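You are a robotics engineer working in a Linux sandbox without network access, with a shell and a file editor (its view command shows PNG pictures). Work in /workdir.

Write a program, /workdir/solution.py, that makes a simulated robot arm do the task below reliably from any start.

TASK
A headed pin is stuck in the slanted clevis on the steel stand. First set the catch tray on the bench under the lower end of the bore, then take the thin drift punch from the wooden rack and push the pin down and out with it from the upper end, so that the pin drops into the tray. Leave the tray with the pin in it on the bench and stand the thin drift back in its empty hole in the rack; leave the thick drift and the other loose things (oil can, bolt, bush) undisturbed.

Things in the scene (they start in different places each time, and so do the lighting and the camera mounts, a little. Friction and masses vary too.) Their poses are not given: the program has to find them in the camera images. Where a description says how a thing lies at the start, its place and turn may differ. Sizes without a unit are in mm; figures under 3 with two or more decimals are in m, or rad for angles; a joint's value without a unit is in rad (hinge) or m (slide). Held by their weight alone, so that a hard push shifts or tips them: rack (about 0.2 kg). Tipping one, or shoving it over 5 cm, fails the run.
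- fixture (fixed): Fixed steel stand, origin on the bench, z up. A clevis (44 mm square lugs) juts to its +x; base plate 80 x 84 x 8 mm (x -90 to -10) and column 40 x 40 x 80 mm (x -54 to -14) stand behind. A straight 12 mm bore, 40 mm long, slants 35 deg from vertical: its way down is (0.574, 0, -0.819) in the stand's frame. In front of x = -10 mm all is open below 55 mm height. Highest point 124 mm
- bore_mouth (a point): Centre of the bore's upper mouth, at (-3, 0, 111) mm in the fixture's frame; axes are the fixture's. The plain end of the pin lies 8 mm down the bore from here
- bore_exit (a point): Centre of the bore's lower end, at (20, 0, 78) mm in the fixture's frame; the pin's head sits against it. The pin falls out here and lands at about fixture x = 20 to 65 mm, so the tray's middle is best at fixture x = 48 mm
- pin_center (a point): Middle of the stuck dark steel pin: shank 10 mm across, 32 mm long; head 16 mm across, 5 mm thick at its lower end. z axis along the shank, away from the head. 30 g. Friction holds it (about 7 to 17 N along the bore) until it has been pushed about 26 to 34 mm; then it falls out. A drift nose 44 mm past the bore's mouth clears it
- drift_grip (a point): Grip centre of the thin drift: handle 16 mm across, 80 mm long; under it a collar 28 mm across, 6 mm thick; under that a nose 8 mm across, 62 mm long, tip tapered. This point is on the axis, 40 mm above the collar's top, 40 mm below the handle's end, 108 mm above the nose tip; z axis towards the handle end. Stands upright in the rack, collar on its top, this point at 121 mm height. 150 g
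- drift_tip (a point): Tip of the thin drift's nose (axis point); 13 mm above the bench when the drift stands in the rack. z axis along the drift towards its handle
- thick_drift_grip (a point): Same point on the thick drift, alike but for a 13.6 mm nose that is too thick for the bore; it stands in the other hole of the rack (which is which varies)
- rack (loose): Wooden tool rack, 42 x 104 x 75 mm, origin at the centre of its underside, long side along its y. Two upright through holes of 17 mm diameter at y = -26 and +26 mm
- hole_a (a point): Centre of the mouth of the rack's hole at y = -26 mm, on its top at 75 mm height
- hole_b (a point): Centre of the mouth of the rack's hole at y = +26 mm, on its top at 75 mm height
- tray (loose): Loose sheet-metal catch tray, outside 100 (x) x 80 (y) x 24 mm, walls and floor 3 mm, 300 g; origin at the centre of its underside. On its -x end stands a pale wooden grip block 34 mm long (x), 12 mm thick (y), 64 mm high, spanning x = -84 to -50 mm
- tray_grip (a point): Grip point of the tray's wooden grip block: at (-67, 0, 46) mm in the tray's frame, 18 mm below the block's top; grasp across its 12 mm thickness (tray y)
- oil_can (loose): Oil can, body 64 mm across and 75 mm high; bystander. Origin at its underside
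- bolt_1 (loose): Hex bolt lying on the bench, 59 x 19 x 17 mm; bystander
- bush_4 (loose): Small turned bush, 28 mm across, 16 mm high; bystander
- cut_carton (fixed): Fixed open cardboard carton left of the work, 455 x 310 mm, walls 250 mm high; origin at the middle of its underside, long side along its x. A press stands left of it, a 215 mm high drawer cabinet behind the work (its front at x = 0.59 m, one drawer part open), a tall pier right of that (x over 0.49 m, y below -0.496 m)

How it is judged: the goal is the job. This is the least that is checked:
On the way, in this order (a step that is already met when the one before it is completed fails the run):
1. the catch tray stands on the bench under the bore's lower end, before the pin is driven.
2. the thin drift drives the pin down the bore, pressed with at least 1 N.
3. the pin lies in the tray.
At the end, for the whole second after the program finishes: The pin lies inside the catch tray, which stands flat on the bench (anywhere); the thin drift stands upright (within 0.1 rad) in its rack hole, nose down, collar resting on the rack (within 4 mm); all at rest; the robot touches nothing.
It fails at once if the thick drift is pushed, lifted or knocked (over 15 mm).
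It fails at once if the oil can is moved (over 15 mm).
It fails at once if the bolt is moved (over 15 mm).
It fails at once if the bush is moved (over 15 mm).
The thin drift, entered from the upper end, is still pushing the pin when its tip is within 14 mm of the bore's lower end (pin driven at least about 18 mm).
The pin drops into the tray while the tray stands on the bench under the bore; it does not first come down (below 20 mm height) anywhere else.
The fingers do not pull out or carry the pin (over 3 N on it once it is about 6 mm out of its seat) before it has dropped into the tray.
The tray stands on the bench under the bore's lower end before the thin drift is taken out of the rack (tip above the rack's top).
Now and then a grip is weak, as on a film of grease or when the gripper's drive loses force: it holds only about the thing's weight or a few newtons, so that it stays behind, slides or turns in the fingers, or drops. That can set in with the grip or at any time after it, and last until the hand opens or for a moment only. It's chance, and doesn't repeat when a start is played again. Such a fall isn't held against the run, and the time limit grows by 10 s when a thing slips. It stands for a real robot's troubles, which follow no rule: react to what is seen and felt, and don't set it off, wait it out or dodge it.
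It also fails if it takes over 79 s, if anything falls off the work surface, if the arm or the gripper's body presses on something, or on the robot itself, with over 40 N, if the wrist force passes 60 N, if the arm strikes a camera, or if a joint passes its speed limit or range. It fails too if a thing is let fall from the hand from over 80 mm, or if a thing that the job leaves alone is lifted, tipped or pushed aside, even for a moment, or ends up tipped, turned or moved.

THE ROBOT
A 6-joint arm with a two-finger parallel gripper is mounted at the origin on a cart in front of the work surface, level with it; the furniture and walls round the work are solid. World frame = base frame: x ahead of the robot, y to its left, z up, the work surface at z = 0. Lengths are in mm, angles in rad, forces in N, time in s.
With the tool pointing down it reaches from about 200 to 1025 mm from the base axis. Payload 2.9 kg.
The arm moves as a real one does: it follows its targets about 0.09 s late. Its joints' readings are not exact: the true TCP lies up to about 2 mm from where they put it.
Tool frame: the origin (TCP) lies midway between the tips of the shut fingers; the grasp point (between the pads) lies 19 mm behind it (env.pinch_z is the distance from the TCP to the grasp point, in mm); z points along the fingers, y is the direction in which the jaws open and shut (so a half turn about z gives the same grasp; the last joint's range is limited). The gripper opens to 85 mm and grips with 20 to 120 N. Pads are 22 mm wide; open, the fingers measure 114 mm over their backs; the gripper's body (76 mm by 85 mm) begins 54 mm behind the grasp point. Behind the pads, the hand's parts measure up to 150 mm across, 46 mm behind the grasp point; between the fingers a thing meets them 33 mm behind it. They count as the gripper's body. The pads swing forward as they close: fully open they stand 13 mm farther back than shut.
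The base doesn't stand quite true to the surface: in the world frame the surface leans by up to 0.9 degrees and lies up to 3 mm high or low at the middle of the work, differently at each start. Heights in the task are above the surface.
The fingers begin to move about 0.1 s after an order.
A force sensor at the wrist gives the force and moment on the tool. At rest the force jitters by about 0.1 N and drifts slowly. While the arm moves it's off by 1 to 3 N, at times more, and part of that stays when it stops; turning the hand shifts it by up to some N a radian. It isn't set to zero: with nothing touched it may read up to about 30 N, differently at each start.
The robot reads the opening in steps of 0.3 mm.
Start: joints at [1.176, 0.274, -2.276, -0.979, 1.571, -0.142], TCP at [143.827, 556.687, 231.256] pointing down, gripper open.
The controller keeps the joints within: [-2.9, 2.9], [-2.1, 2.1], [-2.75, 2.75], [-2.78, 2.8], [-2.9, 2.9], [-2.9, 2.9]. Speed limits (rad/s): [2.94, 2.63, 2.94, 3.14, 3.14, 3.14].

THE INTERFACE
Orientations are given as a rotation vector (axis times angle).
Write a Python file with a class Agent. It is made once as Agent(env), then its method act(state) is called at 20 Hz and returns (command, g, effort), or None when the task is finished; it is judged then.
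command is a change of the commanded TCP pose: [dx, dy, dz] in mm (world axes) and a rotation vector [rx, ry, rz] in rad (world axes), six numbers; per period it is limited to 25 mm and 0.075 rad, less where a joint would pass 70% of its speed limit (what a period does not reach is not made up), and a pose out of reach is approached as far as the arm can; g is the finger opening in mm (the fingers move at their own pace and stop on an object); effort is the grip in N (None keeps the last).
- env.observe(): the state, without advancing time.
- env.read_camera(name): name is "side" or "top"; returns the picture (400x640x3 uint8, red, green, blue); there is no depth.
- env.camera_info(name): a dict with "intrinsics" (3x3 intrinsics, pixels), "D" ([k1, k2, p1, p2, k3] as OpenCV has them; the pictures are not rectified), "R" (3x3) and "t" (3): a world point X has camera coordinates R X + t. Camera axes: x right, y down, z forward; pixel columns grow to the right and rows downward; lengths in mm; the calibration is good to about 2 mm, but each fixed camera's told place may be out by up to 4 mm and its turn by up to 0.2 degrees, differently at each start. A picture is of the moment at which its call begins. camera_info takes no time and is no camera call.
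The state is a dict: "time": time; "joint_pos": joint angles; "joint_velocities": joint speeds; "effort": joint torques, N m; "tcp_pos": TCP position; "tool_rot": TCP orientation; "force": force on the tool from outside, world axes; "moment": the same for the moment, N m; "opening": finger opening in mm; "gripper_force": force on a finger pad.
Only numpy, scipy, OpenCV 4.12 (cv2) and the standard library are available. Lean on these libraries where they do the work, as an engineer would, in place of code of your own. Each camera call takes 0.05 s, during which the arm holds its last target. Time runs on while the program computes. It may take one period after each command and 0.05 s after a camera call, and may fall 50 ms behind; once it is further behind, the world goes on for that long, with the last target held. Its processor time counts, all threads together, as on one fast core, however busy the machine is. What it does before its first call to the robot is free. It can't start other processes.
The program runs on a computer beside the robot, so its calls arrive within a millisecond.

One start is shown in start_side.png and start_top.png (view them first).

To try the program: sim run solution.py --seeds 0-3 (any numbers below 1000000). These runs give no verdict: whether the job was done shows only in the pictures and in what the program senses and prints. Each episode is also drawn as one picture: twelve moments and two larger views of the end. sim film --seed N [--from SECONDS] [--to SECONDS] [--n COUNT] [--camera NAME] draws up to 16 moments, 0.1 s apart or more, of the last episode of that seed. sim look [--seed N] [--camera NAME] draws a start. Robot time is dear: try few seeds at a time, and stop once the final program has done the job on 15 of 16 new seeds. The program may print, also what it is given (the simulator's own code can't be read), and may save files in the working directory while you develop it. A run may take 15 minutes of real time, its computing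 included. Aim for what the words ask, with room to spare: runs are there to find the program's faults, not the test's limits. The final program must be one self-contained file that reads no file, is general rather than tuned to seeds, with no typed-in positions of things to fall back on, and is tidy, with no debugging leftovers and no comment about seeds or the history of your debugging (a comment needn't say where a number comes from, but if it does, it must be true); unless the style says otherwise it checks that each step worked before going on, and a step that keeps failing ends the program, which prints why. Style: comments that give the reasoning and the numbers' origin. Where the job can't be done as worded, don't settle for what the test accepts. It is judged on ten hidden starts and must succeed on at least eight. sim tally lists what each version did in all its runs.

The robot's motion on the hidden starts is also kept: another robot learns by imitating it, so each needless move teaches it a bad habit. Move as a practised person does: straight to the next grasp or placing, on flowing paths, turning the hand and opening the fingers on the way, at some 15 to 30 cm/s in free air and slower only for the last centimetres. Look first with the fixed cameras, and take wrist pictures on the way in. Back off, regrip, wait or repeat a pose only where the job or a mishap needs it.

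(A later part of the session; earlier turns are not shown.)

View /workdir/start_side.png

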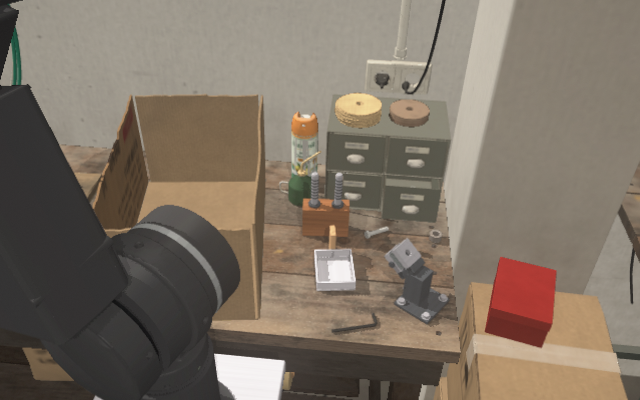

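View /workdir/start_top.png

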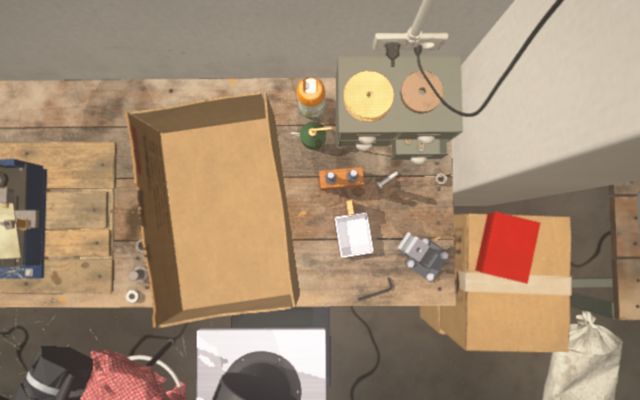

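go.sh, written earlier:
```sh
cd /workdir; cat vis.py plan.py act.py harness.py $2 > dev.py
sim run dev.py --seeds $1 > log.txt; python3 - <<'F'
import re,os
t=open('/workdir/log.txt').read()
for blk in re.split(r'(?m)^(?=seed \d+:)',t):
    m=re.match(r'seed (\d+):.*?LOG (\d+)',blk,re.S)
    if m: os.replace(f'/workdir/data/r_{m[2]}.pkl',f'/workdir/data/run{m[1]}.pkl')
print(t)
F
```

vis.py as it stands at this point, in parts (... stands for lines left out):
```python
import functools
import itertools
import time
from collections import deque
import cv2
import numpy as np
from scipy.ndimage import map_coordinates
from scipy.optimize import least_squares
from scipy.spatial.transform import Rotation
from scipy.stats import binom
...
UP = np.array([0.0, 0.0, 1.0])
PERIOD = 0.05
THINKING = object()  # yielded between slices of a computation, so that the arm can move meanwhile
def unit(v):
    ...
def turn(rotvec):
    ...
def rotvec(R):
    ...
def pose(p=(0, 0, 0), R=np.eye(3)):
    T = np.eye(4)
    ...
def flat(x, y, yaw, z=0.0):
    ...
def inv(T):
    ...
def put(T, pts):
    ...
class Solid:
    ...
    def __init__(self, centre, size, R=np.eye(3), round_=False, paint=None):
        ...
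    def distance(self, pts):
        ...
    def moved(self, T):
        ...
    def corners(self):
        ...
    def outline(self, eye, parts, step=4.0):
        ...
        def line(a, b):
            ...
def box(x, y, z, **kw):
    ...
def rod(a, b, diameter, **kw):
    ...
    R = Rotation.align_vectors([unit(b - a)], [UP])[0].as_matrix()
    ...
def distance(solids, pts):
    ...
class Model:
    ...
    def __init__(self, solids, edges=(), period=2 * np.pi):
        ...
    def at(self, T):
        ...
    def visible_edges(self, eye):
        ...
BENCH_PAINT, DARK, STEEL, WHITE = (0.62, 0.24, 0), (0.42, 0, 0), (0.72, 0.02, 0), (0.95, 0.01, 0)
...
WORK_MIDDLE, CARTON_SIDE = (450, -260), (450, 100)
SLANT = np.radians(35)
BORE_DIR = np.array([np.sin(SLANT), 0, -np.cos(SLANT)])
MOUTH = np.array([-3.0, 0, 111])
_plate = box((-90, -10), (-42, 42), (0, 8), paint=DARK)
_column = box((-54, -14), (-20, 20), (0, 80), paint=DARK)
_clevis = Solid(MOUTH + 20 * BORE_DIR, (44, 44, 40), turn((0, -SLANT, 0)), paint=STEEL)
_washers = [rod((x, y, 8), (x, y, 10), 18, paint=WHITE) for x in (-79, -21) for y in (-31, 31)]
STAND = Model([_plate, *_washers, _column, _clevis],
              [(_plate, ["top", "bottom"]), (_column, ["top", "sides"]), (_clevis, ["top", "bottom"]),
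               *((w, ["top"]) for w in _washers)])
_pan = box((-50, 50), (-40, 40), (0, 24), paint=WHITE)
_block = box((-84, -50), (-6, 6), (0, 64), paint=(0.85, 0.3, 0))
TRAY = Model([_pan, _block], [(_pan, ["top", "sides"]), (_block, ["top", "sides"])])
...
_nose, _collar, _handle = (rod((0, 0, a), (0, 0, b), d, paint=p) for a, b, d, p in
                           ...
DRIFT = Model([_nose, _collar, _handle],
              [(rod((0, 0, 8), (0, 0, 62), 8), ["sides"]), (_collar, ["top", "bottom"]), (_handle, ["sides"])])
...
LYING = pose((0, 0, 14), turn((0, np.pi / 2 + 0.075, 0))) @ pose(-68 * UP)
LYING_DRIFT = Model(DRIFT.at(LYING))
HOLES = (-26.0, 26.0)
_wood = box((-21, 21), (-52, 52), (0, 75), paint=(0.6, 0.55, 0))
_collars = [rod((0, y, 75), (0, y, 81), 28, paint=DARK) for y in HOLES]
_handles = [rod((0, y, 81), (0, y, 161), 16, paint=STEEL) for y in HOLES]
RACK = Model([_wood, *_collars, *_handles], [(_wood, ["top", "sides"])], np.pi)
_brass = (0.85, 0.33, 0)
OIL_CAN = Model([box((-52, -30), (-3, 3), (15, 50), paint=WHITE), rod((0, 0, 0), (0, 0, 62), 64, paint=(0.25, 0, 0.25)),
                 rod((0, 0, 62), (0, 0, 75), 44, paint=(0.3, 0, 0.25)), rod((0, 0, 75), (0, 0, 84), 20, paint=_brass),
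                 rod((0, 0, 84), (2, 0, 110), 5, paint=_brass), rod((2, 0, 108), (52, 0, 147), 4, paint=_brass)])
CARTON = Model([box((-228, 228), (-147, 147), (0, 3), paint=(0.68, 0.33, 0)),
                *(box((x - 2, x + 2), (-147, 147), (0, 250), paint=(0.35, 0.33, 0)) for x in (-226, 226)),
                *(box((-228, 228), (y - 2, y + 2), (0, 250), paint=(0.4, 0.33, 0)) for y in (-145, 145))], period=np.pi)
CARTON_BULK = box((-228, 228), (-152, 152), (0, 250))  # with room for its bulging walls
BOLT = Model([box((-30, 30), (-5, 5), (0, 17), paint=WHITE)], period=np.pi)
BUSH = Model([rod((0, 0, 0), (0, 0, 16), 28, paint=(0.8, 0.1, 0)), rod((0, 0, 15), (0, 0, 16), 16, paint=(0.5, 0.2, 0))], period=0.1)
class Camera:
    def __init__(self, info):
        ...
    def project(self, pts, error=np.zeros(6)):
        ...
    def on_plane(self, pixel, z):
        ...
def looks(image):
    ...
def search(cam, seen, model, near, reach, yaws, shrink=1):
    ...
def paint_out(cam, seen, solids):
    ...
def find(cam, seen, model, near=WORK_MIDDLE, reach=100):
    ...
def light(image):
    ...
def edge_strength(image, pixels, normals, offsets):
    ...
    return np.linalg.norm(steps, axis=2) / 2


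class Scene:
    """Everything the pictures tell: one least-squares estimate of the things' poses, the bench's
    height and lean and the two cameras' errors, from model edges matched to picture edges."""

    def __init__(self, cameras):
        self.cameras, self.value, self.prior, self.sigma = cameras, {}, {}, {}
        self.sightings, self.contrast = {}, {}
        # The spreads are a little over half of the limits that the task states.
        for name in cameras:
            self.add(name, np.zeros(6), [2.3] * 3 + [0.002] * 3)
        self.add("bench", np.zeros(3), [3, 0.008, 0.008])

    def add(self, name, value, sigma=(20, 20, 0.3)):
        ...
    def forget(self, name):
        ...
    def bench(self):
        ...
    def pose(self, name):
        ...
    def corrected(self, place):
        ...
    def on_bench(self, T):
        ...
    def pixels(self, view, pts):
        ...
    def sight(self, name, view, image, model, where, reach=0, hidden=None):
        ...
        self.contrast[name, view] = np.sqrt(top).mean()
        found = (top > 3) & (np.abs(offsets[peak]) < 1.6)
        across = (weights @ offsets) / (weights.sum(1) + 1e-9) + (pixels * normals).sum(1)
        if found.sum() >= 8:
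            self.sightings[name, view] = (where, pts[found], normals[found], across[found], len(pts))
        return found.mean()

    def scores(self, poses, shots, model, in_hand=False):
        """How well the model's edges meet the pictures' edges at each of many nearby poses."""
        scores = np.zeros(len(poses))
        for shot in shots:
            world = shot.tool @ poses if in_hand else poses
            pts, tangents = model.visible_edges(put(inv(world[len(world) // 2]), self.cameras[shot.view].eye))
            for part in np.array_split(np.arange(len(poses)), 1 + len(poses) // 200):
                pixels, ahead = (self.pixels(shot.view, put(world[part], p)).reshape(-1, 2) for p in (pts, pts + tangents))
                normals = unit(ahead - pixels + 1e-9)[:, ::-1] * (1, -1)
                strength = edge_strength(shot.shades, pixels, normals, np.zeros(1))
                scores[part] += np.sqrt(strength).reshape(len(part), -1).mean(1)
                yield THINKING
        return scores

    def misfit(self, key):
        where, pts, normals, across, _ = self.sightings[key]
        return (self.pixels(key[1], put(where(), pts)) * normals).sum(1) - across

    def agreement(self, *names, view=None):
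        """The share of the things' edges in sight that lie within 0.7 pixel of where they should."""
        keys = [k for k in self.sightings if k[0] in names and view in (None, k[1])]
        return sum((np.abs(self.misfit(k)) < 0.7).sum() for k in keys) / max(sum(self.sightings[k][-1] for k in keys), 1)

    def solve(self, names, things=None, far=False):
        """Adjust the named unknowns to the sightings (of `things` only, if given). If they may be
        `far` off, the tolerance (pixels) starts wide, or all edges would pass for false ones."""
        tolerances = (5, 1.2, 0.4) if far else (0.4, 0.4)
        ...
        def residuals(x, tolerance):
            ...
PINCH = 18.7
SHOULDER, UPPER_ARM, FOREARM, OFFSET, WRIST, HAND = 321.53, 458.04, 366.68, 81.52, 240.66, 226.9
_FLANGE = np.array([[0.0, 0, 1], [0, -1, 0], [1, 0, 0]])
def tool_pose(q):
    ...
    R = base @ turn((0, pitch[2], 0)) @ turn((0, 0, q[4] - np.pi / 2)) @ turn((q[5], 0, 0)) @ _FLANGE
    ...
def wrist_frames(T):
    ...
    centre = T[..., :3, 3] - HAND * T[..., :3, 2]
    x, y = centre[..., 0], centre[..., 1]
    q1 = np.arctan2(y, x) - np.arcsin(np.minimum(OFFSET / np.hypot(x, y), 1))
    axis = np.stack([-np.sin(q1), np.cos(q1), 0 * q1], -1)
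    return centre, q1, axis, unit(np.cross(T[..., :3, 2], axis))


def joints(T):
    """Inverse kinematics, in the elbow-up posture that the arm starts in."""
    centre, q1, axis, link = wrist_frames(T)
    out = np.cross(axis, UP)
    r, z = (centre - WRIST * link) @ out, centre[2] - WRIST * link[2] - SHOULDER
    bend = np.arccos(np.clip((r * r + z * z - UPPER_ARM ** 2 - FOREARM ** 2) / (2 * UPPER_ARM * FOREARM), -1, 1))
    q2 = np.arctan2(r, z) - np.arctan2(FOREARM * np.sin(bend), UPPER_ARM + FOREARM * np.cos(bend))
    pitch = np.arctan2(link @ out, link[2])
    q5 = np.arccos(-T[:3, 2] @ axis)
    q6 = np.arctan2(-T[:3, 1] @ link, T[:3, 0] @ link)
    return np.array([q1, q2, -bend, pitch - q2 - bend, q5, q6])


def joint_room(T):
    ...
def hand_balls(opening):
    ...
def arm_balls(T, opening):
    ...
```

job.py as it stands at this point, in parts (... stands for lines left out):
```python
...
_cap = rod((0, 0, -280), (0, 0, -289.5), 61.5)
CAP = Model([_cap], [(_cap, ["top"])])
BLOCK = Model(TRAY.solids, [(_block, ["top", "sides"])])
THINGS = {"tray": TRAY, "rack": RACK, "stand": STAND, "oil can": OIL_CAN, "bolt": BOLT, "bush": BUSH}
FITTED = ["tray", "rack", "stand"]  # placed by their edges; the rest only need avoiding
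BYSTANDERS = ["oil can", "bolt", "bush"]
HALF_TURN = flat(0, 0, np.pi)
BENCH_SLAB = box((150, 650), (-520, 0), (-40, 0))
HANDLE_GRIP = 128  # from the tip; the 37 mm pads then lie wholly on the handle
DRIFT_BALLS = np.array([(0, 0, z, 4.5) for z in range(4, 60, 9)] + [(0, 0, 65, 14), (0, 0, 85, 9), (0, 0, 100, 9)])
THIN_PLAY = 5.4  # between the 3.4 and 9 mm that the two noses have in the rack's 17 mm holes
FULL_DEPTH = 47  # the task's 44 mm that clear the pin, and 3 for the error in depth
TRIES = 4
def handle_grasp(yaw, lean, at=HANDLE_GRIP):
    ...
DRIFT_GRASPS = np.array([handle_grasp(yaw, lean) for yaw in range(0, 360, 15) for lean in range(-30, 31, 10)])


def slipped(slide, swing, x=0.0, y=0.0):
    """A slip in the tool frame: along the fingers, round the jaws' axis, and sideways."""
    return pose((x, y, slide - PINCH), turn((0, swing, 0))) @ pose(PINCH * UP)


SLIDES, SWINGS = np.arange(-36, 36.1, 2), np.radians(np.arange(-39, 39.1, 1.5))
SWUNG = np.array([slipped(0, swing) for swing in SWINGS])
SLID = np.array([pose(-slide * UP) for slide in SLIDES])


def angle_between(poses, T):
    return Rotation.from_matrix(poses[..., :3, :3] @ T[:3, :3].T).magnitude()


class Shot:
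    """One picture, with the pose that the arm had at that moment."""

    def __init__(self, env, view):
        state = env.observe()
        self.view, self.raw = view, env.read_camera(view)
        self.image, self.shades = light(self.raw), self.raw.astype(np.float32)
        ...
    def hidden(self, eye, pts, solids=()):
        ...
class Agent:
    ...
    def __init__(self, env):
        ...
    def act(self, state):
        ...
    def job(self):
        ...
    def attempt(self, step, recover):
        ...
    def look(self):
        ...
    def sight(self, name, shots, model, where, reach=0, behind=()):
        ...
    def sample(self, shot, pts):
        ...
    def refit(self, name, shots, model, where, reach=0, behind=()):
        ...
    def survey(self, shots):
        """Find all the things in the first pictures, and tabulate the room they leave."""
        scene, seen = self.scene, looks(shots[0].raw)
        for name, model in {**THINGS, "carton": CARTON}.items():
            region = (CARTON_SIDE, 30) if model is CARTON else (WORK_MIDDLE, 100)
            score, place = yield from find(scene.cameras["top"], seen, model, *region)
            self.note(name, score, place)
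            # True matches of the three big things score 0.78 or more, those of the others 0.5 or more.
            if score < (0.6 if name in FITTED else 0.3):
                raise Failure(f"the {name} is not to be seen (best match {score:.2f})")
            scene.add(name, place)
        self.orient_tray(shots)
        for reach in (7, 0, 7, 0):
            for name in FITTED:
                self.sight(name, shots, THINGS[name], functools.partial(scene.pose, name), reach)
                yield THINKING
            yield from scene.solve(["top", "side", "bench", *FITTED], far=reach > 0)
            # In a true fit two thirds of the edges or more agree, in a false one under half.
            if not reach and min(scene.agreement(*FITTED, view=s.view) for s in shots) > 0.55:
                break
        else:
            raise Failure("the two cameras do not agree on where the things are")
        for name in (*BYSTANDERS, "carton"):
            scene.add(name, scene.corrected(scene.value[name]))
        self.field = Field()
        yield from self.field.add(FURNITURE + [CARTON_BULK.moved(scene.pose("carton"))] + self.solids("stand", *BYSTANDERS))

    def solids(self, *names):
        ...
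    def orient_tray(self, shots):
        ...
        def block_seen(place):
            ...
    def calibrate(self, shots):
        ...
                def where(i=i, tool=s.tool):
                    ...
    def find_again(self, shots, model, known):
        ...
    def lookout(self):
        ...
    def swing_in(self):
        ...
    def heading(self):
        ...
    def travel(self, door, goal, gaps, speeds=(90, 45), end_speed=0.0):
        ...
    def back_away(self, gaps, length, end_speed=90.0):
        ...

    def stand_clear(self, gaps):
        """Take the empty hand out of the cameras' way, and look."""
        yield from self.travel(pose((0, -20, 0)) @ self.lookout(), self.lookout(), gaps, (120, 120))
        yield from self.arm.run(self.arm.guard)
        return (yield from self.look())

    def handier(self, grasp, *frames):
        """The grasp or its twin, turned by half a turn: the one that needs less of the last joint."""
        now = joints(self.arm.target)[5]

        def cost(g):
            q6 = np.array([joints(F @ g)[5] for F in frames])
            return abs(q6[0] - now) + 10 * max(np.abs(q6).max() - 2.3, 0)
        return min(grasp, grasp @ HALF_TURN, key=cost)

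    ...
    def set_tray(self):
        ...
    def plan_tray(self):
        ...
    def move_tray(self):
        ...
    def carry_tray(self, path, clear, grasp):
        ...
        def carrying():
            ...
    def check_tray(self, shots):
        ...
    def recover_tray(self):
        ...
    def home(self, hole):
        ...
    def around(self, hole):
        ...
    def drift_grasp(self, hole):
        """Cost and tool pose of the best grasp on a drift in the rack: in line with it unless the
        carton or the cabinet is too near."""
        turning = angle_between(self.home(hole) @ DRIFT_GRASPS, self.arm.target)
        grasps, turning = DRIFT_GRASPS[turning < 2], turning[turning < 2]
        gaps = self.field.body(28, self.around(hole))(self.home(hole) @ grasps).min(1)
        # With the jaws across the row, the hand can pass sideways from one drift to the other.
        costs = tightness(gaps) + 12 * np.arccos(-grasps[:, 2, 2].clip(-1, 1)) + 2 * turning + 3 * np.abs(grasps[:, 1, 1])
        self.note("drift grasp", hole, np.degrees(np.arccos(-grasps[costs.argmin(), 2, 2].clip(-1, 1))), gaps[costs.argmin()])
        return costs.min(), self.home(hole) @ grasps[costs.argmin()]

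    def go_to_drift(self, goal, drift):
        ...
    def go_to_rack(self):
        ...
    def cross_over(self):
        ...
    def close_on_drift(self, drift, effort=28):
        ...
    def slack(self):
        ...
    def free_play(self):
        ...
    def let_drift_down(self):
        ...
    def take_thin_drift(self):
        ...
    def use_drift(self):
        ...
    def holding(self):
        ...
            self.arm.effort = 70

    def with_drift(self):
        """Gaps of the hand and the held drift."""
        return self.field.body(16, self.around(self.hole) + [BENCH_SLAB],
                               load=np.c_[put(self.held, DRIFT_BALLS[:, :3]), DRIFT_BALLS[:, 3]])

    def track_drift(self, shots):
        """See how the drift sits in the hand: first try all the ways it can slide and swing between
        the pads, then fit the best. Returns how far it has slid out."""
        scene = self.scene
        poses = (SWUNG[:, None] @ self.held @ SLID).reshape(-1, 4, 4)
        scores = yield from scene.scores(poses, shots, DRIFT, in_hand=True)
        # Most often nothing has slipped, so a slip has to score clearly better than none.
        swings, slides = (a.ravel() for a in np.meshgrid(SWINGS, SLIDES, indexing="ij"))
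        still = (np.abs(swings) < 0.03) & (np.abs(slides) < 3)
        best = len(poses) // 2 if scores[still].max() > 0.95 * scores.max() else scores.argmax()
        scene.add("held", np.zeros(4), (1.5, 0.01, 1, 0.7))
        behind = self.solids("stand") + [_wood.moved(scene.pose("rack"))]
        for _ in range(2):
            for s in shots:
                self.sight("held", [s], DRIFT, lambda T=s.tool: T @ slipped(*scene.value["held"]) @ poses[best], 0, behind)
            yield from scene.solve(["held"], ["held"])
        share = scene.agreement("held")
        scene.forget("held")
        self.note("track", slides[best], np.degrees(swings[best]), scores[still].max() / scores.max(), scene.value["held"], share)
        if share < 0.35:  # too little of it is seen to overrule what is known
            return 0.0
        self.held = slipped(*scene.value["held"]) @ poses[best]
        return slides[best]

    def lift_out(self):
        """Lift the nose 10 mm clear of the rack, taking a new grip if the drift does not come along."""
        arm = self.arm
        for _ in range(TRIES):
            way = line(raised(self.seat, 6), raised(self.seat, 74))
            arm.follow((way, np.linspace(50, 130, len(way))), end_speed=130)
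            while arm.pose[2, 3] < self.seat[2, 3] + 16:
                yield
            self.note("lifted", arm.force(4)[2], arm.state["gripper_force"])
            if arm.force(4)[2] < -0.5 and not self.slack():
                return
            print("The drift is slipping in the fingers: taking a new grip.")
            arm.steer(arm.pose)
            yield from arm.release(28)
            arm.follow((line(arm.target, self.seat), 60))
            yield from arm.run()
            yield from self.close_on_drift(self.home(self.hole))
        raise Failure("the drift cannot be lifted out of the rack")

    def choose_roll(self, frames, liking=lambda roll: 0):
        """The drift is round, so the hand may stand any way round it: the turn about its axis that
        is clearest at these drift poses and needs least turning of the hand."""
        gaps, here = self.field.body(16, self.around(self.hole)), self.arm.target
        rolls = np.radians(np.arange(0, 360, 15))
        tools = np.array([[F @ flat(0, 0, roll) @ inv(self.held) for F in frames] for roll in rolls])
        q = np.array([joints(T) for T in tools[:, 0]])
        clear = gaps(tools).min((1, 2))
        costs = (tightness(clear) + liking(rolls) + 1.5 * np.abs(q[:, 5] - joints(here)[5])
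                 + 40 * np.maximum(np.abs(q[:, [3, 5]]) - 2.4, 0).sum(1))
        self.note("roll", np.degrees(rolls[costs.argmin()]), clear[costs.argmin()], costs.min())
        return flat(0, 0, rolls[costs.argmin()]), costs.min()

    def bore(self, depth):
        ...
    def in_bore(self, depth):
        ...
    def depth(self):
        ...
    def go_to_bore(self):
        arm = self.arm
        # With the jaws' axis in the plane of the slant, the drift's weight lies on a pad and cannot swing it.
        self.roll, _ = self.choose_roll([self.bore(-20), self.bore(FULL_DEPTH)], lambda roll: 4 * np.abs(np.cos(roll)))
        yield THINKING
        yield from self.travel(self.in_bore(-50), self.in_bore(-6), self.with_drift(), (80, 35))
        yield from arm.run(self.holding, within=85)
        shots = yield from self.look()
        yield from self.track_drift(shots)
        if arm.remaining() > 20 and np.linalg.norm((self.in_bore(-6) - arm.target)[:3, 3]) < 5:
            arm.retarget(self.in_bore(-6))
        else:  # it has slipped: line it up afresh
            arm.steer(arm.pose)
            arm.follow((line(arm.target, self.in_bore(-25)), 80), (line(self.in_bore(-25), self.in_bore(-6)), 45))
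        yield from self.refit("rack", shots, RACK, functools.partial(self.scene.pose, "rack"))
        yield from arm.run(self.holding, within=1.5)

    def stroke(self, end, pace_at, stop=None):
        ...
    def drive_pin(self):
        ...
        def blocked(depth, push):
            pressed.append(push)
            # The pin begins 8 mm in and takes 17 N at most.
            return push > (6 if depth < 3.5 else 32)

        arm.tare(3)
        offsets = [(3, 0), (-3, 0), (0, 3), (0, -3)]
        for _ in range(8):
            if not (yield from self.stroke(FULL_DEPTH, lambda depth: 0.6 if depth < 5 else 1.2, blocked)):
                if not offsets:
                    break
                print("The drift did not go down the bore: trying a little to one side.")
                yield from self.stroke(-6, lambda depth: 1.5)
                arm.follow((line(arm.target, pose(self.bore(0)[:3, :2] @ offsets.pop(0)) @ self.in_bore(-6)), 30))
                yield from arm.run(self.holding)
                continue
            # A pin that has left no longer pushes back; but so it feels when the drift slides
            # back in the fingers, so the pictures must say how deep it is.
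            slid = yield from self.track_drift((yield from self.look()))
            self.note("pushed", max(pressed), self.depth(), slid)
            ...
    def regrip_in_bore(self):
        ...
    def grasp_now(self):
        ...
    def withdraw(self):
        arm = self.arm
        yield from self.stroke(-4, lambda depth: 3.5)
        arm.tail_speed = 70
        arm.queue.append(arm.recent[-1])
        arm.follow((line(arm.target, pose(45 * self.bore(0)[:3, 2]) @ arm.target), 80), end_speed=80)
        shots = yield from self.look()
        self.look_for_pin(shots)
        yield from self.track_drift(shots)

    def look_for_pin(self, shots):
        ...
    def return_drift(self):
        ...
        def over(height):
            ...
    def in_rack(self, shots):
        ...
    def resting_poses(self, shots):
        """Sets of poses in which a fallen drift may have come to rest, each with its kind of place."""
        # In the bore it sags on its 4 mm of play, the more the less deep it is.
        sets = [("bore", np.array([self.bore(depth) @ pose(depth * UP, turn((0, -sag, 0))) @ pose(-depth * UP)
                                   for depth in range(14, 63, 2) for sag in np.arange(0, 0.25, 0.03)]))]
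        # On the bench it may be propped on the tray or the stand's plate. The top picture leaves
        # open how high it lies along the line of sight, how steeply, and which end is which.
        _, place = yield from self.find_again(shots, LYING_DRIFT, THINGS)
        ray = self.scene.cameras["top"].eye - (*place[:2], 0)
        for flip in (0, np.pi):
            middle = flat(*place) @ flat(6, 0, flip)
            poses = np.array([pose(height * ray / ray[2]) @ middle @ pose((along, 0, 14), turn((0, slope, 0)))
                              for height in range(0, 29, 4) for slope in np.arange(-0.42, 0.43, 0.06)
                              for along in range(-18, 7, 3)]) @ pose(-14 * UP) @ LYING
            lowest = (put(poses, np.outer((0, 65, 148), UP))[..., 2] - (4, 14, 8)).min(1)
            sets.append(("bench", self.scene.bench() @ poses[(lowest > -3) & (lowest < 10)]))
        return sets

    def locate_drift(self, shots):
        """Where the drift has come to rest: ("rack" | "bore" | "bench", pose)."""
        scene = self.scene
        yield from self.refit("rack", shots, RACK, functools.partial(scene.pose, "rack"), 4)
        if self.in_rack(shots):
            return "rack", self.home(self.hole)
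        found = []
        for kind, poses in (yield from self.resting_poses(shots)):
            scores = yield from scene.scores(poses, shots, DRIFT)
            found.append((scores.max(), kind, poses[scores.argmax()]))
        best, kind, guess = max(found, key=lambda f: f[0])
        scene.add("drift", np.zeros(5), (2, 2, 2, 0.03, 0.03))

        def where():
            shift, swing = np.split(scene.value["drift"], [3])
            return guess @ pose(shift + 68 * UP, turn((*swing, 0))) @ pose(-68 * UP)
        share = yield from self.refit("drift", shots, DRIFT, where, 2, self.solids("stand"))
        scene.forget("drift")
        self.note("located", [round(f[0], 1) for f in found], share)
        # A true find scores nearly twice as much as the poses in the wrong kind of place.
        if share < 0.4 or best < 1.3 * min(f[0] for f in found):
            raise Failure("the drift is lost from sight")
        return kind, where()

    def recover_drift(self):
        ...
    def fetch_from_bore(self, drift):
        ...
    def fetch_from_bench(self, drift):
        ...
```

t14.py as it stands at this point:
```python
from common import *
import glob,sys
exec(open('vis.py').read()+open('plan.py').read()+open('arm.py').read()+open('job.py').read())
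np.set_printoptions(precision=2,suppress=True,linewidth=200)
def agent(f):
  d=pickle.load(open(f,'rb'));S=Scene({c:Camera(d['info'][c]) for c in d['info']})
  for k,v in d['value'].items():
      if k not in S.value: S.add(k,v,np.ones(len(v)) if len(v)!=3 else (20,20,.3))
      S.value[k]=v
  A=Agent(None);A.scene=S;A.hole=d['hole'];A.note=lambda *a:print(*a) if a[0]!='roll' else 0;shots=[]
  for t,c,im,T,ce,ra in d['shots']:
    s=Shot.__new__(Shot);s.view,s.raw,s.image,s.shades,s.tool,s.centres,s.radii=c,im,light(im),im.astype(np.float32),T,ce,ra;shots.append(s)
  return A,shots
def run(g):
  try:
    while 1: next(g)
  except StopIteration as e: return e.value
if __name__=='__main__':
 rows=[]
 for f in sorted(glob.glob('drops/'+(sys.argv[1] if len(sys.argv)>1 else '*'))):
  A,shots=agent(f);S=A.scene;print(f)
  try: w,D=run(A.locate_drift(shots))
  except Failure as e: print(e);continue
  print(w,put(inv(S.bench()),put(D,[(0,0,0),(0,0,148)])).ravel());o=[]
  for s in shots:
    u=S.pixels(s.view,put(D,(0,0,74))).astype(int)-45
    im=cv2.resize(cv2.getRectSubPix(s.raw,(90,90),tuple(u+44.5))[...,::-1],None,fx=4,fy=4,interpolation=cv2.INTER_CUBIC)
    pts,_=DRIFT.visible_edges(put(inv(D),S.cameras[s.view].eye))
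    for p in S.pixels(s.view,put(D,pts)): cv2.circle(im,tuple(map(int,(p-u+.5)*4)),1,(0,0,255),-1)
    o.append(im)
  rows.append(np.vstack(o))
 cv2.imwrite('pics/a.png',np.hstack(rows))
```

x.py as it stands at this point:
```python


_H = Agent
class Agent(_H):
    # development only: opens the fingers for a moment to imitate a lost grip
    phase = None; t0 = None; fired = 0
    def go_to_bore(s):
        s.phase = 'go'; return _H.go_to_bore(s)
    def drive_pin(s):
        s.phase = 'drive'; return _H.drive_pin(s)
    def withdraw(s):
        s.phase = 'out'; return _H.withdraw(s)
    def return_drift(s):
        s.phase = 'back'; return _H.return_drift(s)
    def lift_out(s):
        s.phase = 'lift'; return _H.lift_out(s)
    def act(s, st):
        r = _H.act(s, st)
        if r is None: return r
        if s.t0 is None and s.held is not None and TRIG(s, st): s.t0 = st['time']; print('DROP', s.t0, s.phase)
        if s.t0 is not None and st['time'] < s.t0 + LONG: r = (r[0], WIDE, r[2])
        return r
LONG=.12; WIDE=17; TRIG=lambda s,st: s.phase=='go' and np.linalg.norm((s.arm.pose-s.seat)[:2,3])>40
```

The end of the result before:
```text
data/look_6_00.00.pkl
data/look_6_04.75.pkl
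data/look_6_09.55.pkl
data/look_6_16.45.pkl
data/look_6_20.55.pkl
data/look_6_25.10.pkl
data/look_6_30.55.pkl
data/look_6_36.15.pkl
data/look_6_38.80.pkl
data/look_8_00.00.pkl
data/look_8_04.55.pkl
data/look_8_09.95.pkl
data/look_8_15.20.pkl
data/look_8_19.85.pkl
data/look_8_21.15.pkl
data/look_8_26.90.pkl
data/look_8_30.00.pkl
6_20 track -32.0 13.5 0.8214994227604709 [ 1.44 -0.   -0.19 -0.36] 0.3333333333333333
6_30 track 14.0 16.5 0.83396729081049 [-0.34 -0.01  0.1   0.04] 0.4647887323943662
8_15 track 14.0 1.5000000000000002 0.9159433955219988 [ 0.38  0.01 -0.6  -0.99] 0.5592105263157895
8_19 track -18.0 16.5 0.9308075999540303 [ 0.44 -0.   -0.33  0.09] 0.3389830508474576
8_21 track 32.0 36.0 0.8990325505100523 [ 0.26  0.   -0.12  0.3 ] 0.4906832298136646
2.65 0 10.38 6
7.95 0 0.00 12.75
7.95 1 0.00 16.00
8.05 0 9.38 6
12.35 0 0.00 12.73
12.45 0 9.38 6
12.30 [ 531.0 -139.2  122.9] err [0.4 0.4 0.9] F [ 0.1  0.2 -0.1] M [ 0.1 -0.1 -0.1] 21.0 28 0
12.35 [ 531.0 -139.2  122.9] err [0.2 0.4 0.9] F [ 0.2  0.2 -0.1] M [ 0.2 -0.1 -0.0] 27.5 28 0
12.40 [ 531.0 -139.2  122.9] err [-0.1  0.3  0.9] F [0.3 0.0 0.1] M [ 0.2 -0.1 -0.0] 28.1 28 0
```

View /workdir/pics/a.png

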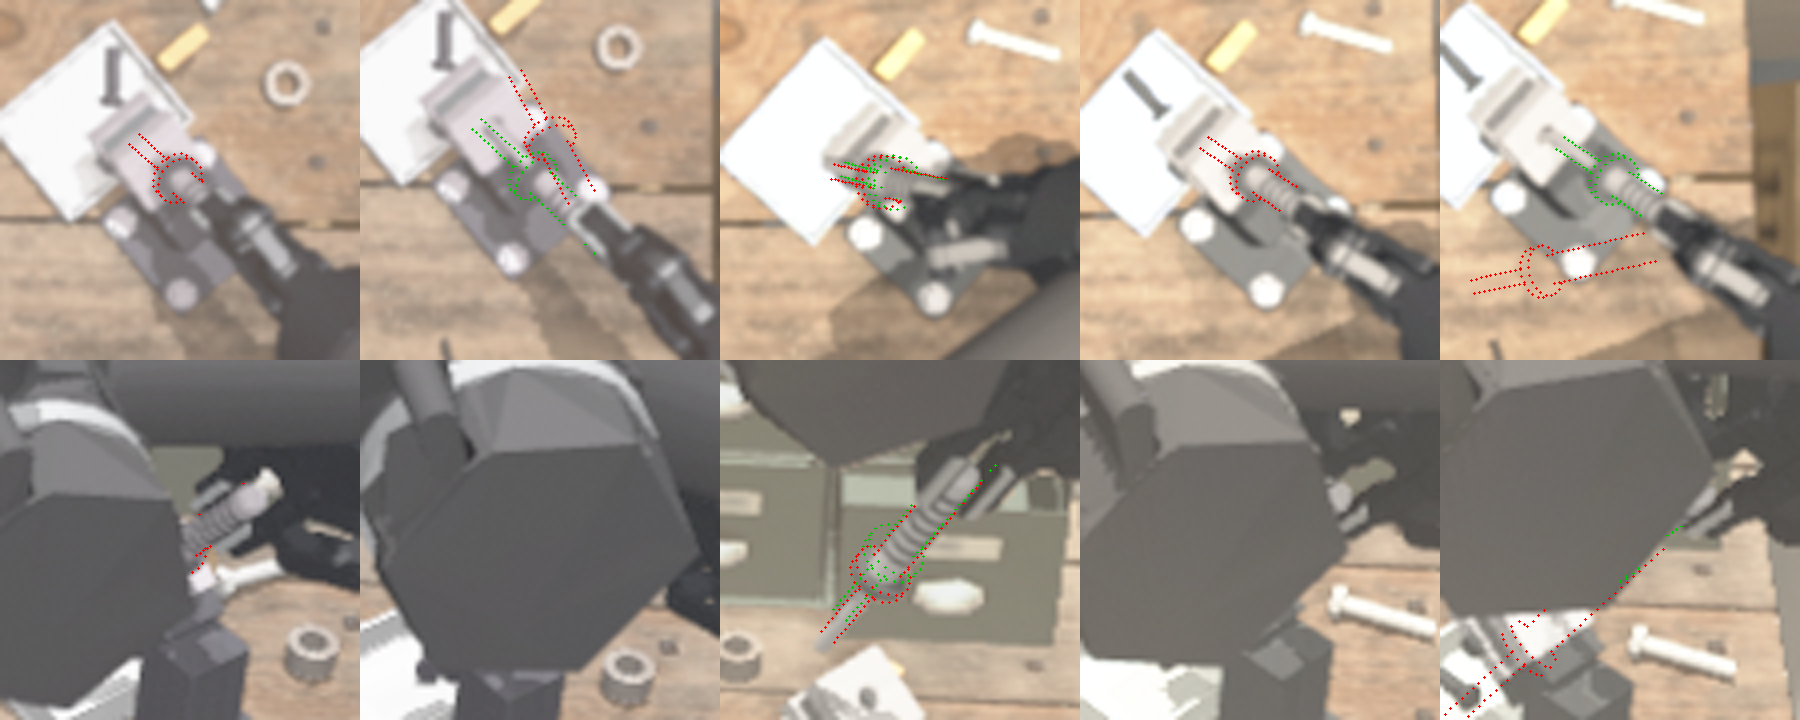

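```bash
cd /workdir; python3 - <<'E'
s=open('vis.py').read()
a=s.index("    def scores(self"); b=s.index("    def misfit")
s=s[:a]+'''    def scores(self, poses, shots, model, in_hand=False):
        """How well the model's edges meet the pictures' new edges at each of many nearby poses.
        An edge that was there at the start, or that belongs to the arm, does not count."""
        scores = np.zeros(len(poses))
        for shot in shots:
            world, cam = shot.tool @ poses if in_hand else poses, self.cameras[shot.view]
            pts, tangents = model.visible_edges(put(inv(world[len(world) // 2]), cam.eye))
            change, clear = shot.shades - self.backdrop[shot.view], np.ones(shot.shades.shape[:2], np.float32)
            sizes = shot.radii * cam.K[0, 0] / np.linalg.norm(shot.centres - cam.eye, axis=1)
            for centre, size in zip(self.pixels(shot.view, shot.centres), sizes):
                cv2.circle(clear, np.int32(centre.round().clip(-9999, 9999)).tolist(), round(size), 0, -1)
            for part in np.array_split(np.arange(len(poses)), 1 + len(poses) // 200):
                pixels, ahead = (self.pixels(shot.view, put(world[part], p)).reshape(-1, 2) for p in (pts, pts + tangents))
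                normals = unit(ahead - pixels + 1e-9)[:, ::-1] * (1, -1)
                strength = np.minimum(*(edge_strength(im, pixels, normals, np.zeros(1)) for im in (shot.shades, change)))
                counts = cv2.remap(clear, np.float32(pixels)[:, None], None, cv2.INTER_NEAREST)
                # Noise and the bench's grain make steps of some 4 grey levels: these count for nothing.
                scores[part] += (counts * (np.sqrt(strength) - 2)).reshape(len(part), -1).mean(1)
                yield THINKING
        return scores

'''+s[b:]
s=s.replace("    def __init__(self, cameras):\n        self.cameras, self.value, self.prior, self.sigma = cameras, {}, {}, {}\n","    def __init__(self, cameras):\n        self.cameras, self.value, self.prior, self.sigma = cameras, {}, {}, {}\n        self.backdrop = {}  # the first pictures\n")
open('vis.py','w').write(s)
s=open('job.py').read()
s=s.replace("        scene, seen = self.scene, looks(shots[0].raw)\n        for name, model in {","        scene, seen = self.scene, looks(shots[0].raw)\n        scene.backdrop = {s.view: s.shades for s in shots}\n        for name, model in {")
open('job.py','w').write(s)
s=open('t14.py').read()
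s=s.replace("  return A,shots","  sd=int(f.split('_')[1]) if 'look' in f else int(f.split('/d')[1][:-4])\n  S.backdrop={x[1]:x[2].astype(np.float32) for x in pickle.load(open(f'data/look_{sd}_00.00.pkl','rb'))['shots']};A.held=d['held']\n  return A,shots")
open('t14.py','w').write(s)
E
cat > t16.py <<'E'
from t14 import *
sw,sl=(a.ravel() for a in np.meshgrid(SWINGS,SLIDES,indexing='ij'))
for sd in (2,3,6,7,8,9,13,17,22,24,28):
  for f in sorted(glob.glob(f'data/look_{sd}_*')):
    A,shots=agent(f)
    if A.held is None: continue
    P=(SWUNG[:,None]@A.held@SLID).reshape(-1,4,4);sc=run(A.scene.scores(P,shots,DRIFT,True))
    still=(abs(sw)<.03)&(abs(sl)<3);b=sc.argmax();line_=abs(sw)<.03
    dep=-put(inv(A.bore(0))@shots[0].tool@A.held,(0,0,0))[2]
    print(f[10:-4],'depth %.0f best %.0f %.1f  max %.2f still %.2f | far slide %.2f far swing %.2f'%(dep,sl[b],np.degrees(sw[b]),sc.max(),sc[still].max(),sc[line_&(abs(sl)>7)].max(),sc[abs(sw)>.12].max()))
E
python3 t16.py; python3 t14.py | grep -v rack
```

```text
2_20.50 depth -49 best 6 1.5  max 3.27 still 3.16 | far slide 3.22 far swing 2.06
2_24.50 depth 45 best 4 1.5  max 4.72 still 4.70 | far slide 3.93 far swing 3.02
2_25.90 depth -1 best 2 0.0  max 5.04 still 5.04 | far slide 4.56 far swing 2.38
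6_16.45 depth -12 best 0 0.0  max 4.49 still 4.49 | far slide 3.11 far swing 3.04
6_20.55 depth 45 best 2 0.0  max 2.72 still 2.72 | far slide 2.13 far swing 2.14
6_30.55 depth 8 best -6 3.0  max 2.05 still 1.56 | far slide 1.78 far swing 1.17
8_15.20 depth -20 best 14 1.5  max 4.58 still 3.26 | far slide 4.58 far swing 2.31
8_19.85 depth 45 best 4 0.0  max 2.61 still 2.48 | far slide 2.20 far swing 1.62
8_21.15 depth -1 best 6 0.0  max 3.50 still 3.49 | far slide 3.37 far swing 2.09
9_23.00 depth -40 best 4 1.5  max 3.70 still 3.68 | far slide 3.09 far swing 1.50
9_27.25 depth 45 best 2 0.0  max 3.86 still 3.86 | far slide 2.88 far swing 2.94
9_28.65 depth 0 best 2 -1.5  max 5.36 still 5.36 | far slide 4.10 far swing 3.93
13_30.45 depth -36 best 0 0.0  max 3.21 still 3.21 | far slide 2.50 far swing 1.61
13_34.45 depth 45 best 2 1.5  max 7.76 still 7.76 | far slide 5.71 far swing 3.85
13_35.65 depth 2 best -4 0.0  max 5.92 still 5.76 | far slide 5.20 far swing 3.46
17_17.75 depth -23 best 0 0.0  max 3.81 still 3.81 | far slide 2.73 far swing 1.83
17_22.05 depth 45 best 2 0.0  max 2.84 still 2.84 | far slide 1.99 far swing 2.01
17_23.45 depth -2 best 6 -1.5  max 3.76 still 3.67 | far slide 3.61 far swing 2.90
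22_15.10 depth -28 best -2 0.0  max 3.88 still 3.88 | far slide 3.33 far swing 2.19
22_19.20 depth 45 best 4 1.5  max 3.57 still 3.48 | far slide 3.05 far swing 3.09
22_20.55 depth -0 best 6 0.0  max 4.93 still 4.64 | far slide 4.57 far swing 3.49
24_17.30 depth -39 best 4 1.5  max 3.05 still 2.99 | far slide 2.89 far swing 1.75
24_21.35 depth 45 best 2 1.5  max 5.77 still 5.77 | far slide 4.50 far swing 3.72
24_22.70 depth 0 best 2 1.5  max 5.45 still 5.45 | far slide 4.28 far swing 3.52
28_18.40 depth -34 best 0 1.5  max 5.38 still 5.38 | far slide 4.82 far swing 2.20
28_22.65 depth 45 best 0 0.0  max 4.23 still 4.23 | far slide 3.20 far swing 2.89
28_24.00 depth -1 best 0 0.0  max 5.05 still 5.05 | far slide 3.82 far swing 2.52
drops/d10.pkl
located [np.float64(-1.7), np.float64(1.5), np.float64(1.9)] 0.4322033898305085
bench [ 349.87 -467.41   10.78  416.39 -335.72   22.46]
drops/d11.pkl
located [np.float64(-0.4), np.float64(9.8), np.float64(5.8)] 0.6256983240223464
bench [ 418.92 -143.76   17.59  286.88 -209.91    7.87]
drops/d4.pkl
located [np.float64(-2.0), np.float64(9.6), np.float64(5.9)] 0.5752688172043011
bench [ 418.63 -231.13   13.66  282.23 -287.87   22.63]
```

```bash
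cd /workdir; python3 - <<'E'
import pickle,numpy as np
L=pickle.load(open('data/run5.pkl','rb'))['log'];print(np.round([l['joint_pos'] for l in L[::30]],2))
s=open('vis.py').read()
s=s.replace('''    q6 = np.arctan2(-T[:3, 1] @ link, T[:3, 0] @ link)
    return np.array([q1, q2, -bend, pitch - q2 - bend, q5, q6])
''','''    return np.array([q1, q2, -bend, pitch - q2 - bend, q5, last_joint(T)])
''')
s=s.replace('''def joints(T):''','''def last_joint(T):
    link = wrist_frames(T)[3]
    return np.arctan2(-(T[..., :3, 1] * link).sum(-1), (T[..., :3, 0] * link).sum(-1))


def joints(T):''')
s=s.replace("    return np.array([q1, q2, -bend, pitch - q2 - bend, q5, last_joint(T)])","    q6 = np.arctan2(-T[:3, 1] @ link, T[:3, 0] @ link)\n    return np.array([q1, q2, -bend, pitch - q2 - bend, q5, q6])")
open('vis.py','w').write(s)
s=open('job.py').read()
s=s.replace('''        turning = angle_between(self.home(hole) @ DRIFT_GRASPS, self.arm.target)
        grasps, turning = DRIFT_GRASPS[turning < 2], turning[turning < 2]
''','''        turning = self.turning(self.home(hole) @ DRIFT_GRASPS)
        grasps, turning = DRIFT_GRASPS[turning < 2.5], turning[turning < 2.5]
''')
s=s.replace('''    def handier(self''','''    def turning(self, tools):
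        """How far the hand must turn to each pose (rad), with a steep surcharge where the last
        joint would come near its stop or would have to go the long way round."""
        here, q6 = self.arm.target, last_joint(tools)
        angle = Rotation.from_matrix(tools[:, :3, :3] @ here[:3, :3].T).magnitude()
        return angle + 20 * np.maximum(np.abs(q6) - 2.4, 0) + 50 * (np.abs(q6 - last_joint(here)) > 2.8)

    def handier(self''')
a=s.index("def angle_between"); b=s.index("class Shot")
s=s[:a]+s[b:]
s=s.replace('''        costs = (tightness(clear) + liking(rolls) + 1.5 * np.abs(q[:, 5] - joints(here)[5])
                 + 40 * np.maximum(np.abs(q[:, [3, 5]]) - 2.4, 0).sum(1))
''','''        costs = tightness(clear) + liking(rolls) + 1.5 * self.turning(tools[:, 0])
''').replace("        q = np.array([joints(T) for T in tools[:, 0]])\n","").replace("gaps, here = self.field.body(16, self.around(self.hole)), self.arm.target","gaps = self.field.body(16, self.around(self.hole))")
a=s.index("    def track_drift"); b=s.index("    def lift_out")
s=s[:a]+'''    def track_drift(self, shots, most_swing=4.5):
        """See how the drift sits in the hand: try all the ways it can have slid between the pads and
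        swung there (by so many degrees; the bore allows little), then fit the best."""
        scene = self.scene
        swings, slides = np.radians(np.arange(-most_swing, most_swing + 0.1, 1.5)), np.arange(-36, 36.1, 2)
        swung_round = np.array([slipped(0, swing) for swing in swings])
        poses = (swung_round[:, None] @ self.held @ np.array([pose(-slide * UP) for slide in slides])).reshape(-1, 4, 4)
        scores = yield from scene.scores(poses, shots, DRIFT, in_hand=True)
        # Unslipped, its own place scores over 0.9 of the best; slid by 14 mm, about 0.7.
        still = np.outer(np.abs(swings) < 0.03, np.abs(slides) < 3).ravel()
        moved = scores.max() > 1.5 and scores[still].max() < 0.87 * scores.max()
        self.held = guess = poses[scores.argmax()] if moved else self.held
        scene.add("held", np.zeros(4), (1.5, 0.01, 1, 0.7))
        behind = self.solids("stand") + [_wood.moved(scene.pose("rack"))]
        for _ in range(2):
            for s in shots:
                self.sight("held", [s], DRIFT, lambda T=s.tool: T @ slipped(*scene.value["held"]) @ guess, 0, behind)
            yield from scene.solve(["held"], ["held"])
        self.note("track", moved, slides[scores.argmax() % len(slides)], np.degrees(swings[scores.argmax() // len(slides)]), scores[still].max() / scores.max(), scene.value["held"], scene.agreement("held"))
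        if scene.agreement("held") > 0.35:  # else too little of it is seen for a fine fit
            self.held = slipped(*scene.value["held"]) @ guess
        scene.forget("held")

'''+s[b:]
a=s.index("SLIDES, SWINGS ="); b=s.index("class Shot")
s=s[:a]+s[b:]
s=s.replace("        yield from self.track_drift(shots)\n        if arm.remaining()","        yield from self.track_drift(shots, 39)\n        if arm.remaining()")
s=s.replace("slid = yield from self.track","yield from self.track").replace("self.depth(), slid)","self.depth())")
s=s.replace('''        # A true find scores nearly twice as much as the poses in the wrong kind of place.
        if share < 0.4 or best < 1.3 * min(f[0] for f in found):''','''        if share < 0.4 or best < 3:  # false finds score under 2, true ones 4 to 10''')
open('job.py','w').write(s)
E
for f in 6_25.10 6_38.80 8_30.00; do cp data/look_$f.pkl drops/look_$f.pkl; done; for f in $(ls data/look_12_* | tail -4|head -1); do cp $f drops/; done; python3 t14.py 'look*'| grep -v rack
```

View /workdir/pics/a.png

```text
[[ 1.18  0.27 -2.28 -0.98  1.57 -0.14]
 [ 0.86 -0.2  -2.5  -0.73  1.57  0.11]
 [ 0.09 -0.5  -2.64 -0.57  1.57  0.17]
 [-0.58  0.18 -2.47 -0.87  1.45 -0.57]
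 [-0.59  0.67 -2.42 -1.25  1.35 -0.7 ]
 [-0.63  0.73 -2.23 -1.22  1.27 -1.09]
 [-0.57  0.49 -2.33 -1.18  1.37 -1.53]
 [-0.41  0.55 -2.41 -1.38  1.58 -2.17]
 [-0.41  0.55 -2.42 -1.39  1.58 -2.17]]
drops/look_12_20.75.pkl
located [np.float64(-2.1), np.float64(4.2), np.float64(3.0)] 0.44751381215469616
bench [ 451.52 -189.63   72.66  392.7  -312.2    14.17]
drops/look_6_25.10.pkl
located [np.float64(6.2), np.float64(-1.8), np.float64(-1.7)] 0.6423357664233577
bore [ 434.89 -308.55   63.78  362.1  -373.17  175.26]
drops/look_6_38.80.pkl
located [np.float64(-1.0), np.float64(-1.5), np.float64(-1.7)] 0.29285714285714287
the drift is lost from sight
drops/look_8_30.00.pkl
located [np.float64(-1.4), np.float64(11.1), np.float64(7.6)] 0.6271186440677966
bench [585.72 -61.04  17.05 439.78 -83.05   6.14]
```

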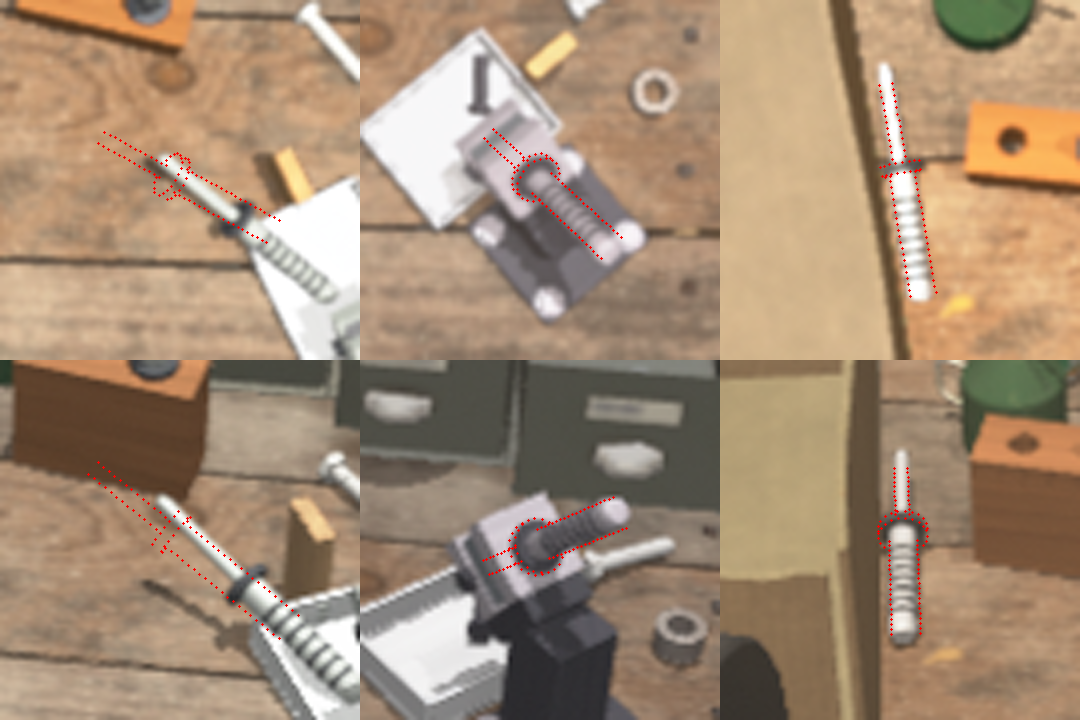

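```bash
cd /workdir; python3 - <<'E'
s=open('job.py').read()
s=s.replace("for along in range(-18, 7, 3)","for along in range(-54, 43, 3)").replace("best < 3:  # false finds score under 2, true ones 4 to 10","best < 5:  # false finds score up to 4, true ones 6 to 11")
s=s.replace("open how high it lies along the line of sight, how steeply, and which end is which.","open how high it lies along the line of sight, how steeply, which end is which and, if\n        # it is partly in the tray, how far along.")
open('job.py','w').write(s)
E
python3 t14.py 'look_12*'| grep -v rack
F="shift|option|play|tray check"
(cat drop.py; echo "LONG=.32; WIDE=21; TRIG=lambda s,st: s.phase=='drive' and s.depth()>16") > x.py; bash go.sh 5 x.py | grep -v -E "$F"
(cat drop.py; echo "LONG=.6; WIDE=24; TRIG=lambda s,st: s.phase=='out'") > x.py; bash go.sh 6 x.py | grep -v -E "$F"
(cat drop.py; echo "LONG=.4; WIDE=19; TRIG=lambda s,st: s.phase=='lift'") > x.py; bash go.sh 8 x.py | grep -v -E "$F"
(cat drop.py; echo "LONG=.12; WIDE=17; TRIG=lambda s,st: s.phase=='go' and np.linalg.norm((s.arm.pose-s.seat)[:2,3])>40") > x.py; bash go.sh 12 x.py | grep -v -E "$F"
```

```text
drops/look_12_20.75.pkl
located [np.float64(-2.1), np.float64(6.3), np.float64(6.2)] 0.366120218579235
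the drift is lost from sight
seed 5: ran (41.75 s)
{'wrist_N': 16.8, 'joint_speed': 0.47}
27.55 track False -2.00 0.00 1.00 [-0.81 -0.    0.56  1.11] 0.62
DROP 29.9 drive
31.25 track True -22.00 -1.50 0.52 [ 0.94  0.    0.12 -0.2 ] 0.57
31.25 pushed 14.57 26.51
The drift slid back in the fingers: pushing on.
32.40 track False -2.00 1.50 1.00 [0.55 0.   0.31 0.16] 0.54
32.40 pushed 14.57 47.89
Taking a new grip on the drift in the bore.
33.70 track False 24.00 4.50 0.92 [ 3.2  -0.01 -0.42  0.91] 0.45
35.00 pin top 4959 234
35.00 pin side 3312 477
35.15 track False 8.00 1.50 0.96 [2.18 0.01 0.07 0.66] 0.57
40.35 pin top 4959 225
40.35 pin side 4824 279
40.35 in rack 24 0.037777744
end 40.4
1 run
seed 6: ran (37.0 s)
{'wrist_N': 14.91, 'joint_speed': 0.33}
16.95 track False 0.00 0.00 1.00 [-0.58 -0.    0.27  0.62] 0.85
20.70 track False 2.00 0.00 1.00 [0.77 0.   0.05 0.32] 0.55
20.70 pushed 17.73 48.38
DROP 20.7 out
Trying again at 21.6 s: the drift slipped out of the fingers
24.95 in rack 48 0.38851863
25.65 located [np.float64(6.2), np.float64(-1.6), np.float64(-1.7)] 0.64
The drift is found: bore
30.45 pin top 4401 72
30.45 pin side 4590 405
30.60 track False 4.00 1.50 0.98 [-0.75  0.    0.6   0.12] 0.41
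35.60 pin top 4401 63
35.60 pin side 4797 315
35.60 in rack 24 -0.0067358827
end 35.6
1 run
seed 8: ran (27.25 s)
{'wrist_N': 10.62, 'joint_speed': 0.4}
DROP 12.65 lift
15.70 track True 18.00 0.00 0.60 [ 0.5  -0.01  0.2  -0.52] 0.65
19.45 track False -2.00 0.00 1.00 [ 0.16  0.    0.05 -0.02] 0.33
19.45 pushed 12.83 47.67
20.55 pin top 4662 27
20.55 pin side 5481 387
20.75 track False 10.00 0.00 0.94 [-0.13  0.    0.68  0.88] 0.50
25.85 pin top 4662 27
25.85 pin side 5481 495
25.85 in rack 24 0.065826066
end 25.9
1 run
seed 12: ran (23.3 s, 0.15 s of it while the program computed)
{'wrist_N': 4.69, 'joint_speed': 0.46}
DROP 17.35 go
Trying again at 17.7 s: the drift slipped out of the fingers
20.95 in rack 48 0.3972206
22.00 located [np.float64(-2.1), np.float64(6.3), np.float64(6.2)] 0.34
Stopped: the drift is lost from sight
end 22.0
1 run
Traceback (most recent call last):
  File "/workdir/t14.py", line 34, in <module>
    cv2.imwrite('pics/a.png',np.hstack(rows))
                             ~~~~~~~~~^^^^^^
ValueError: need at least one array to concatenate
```

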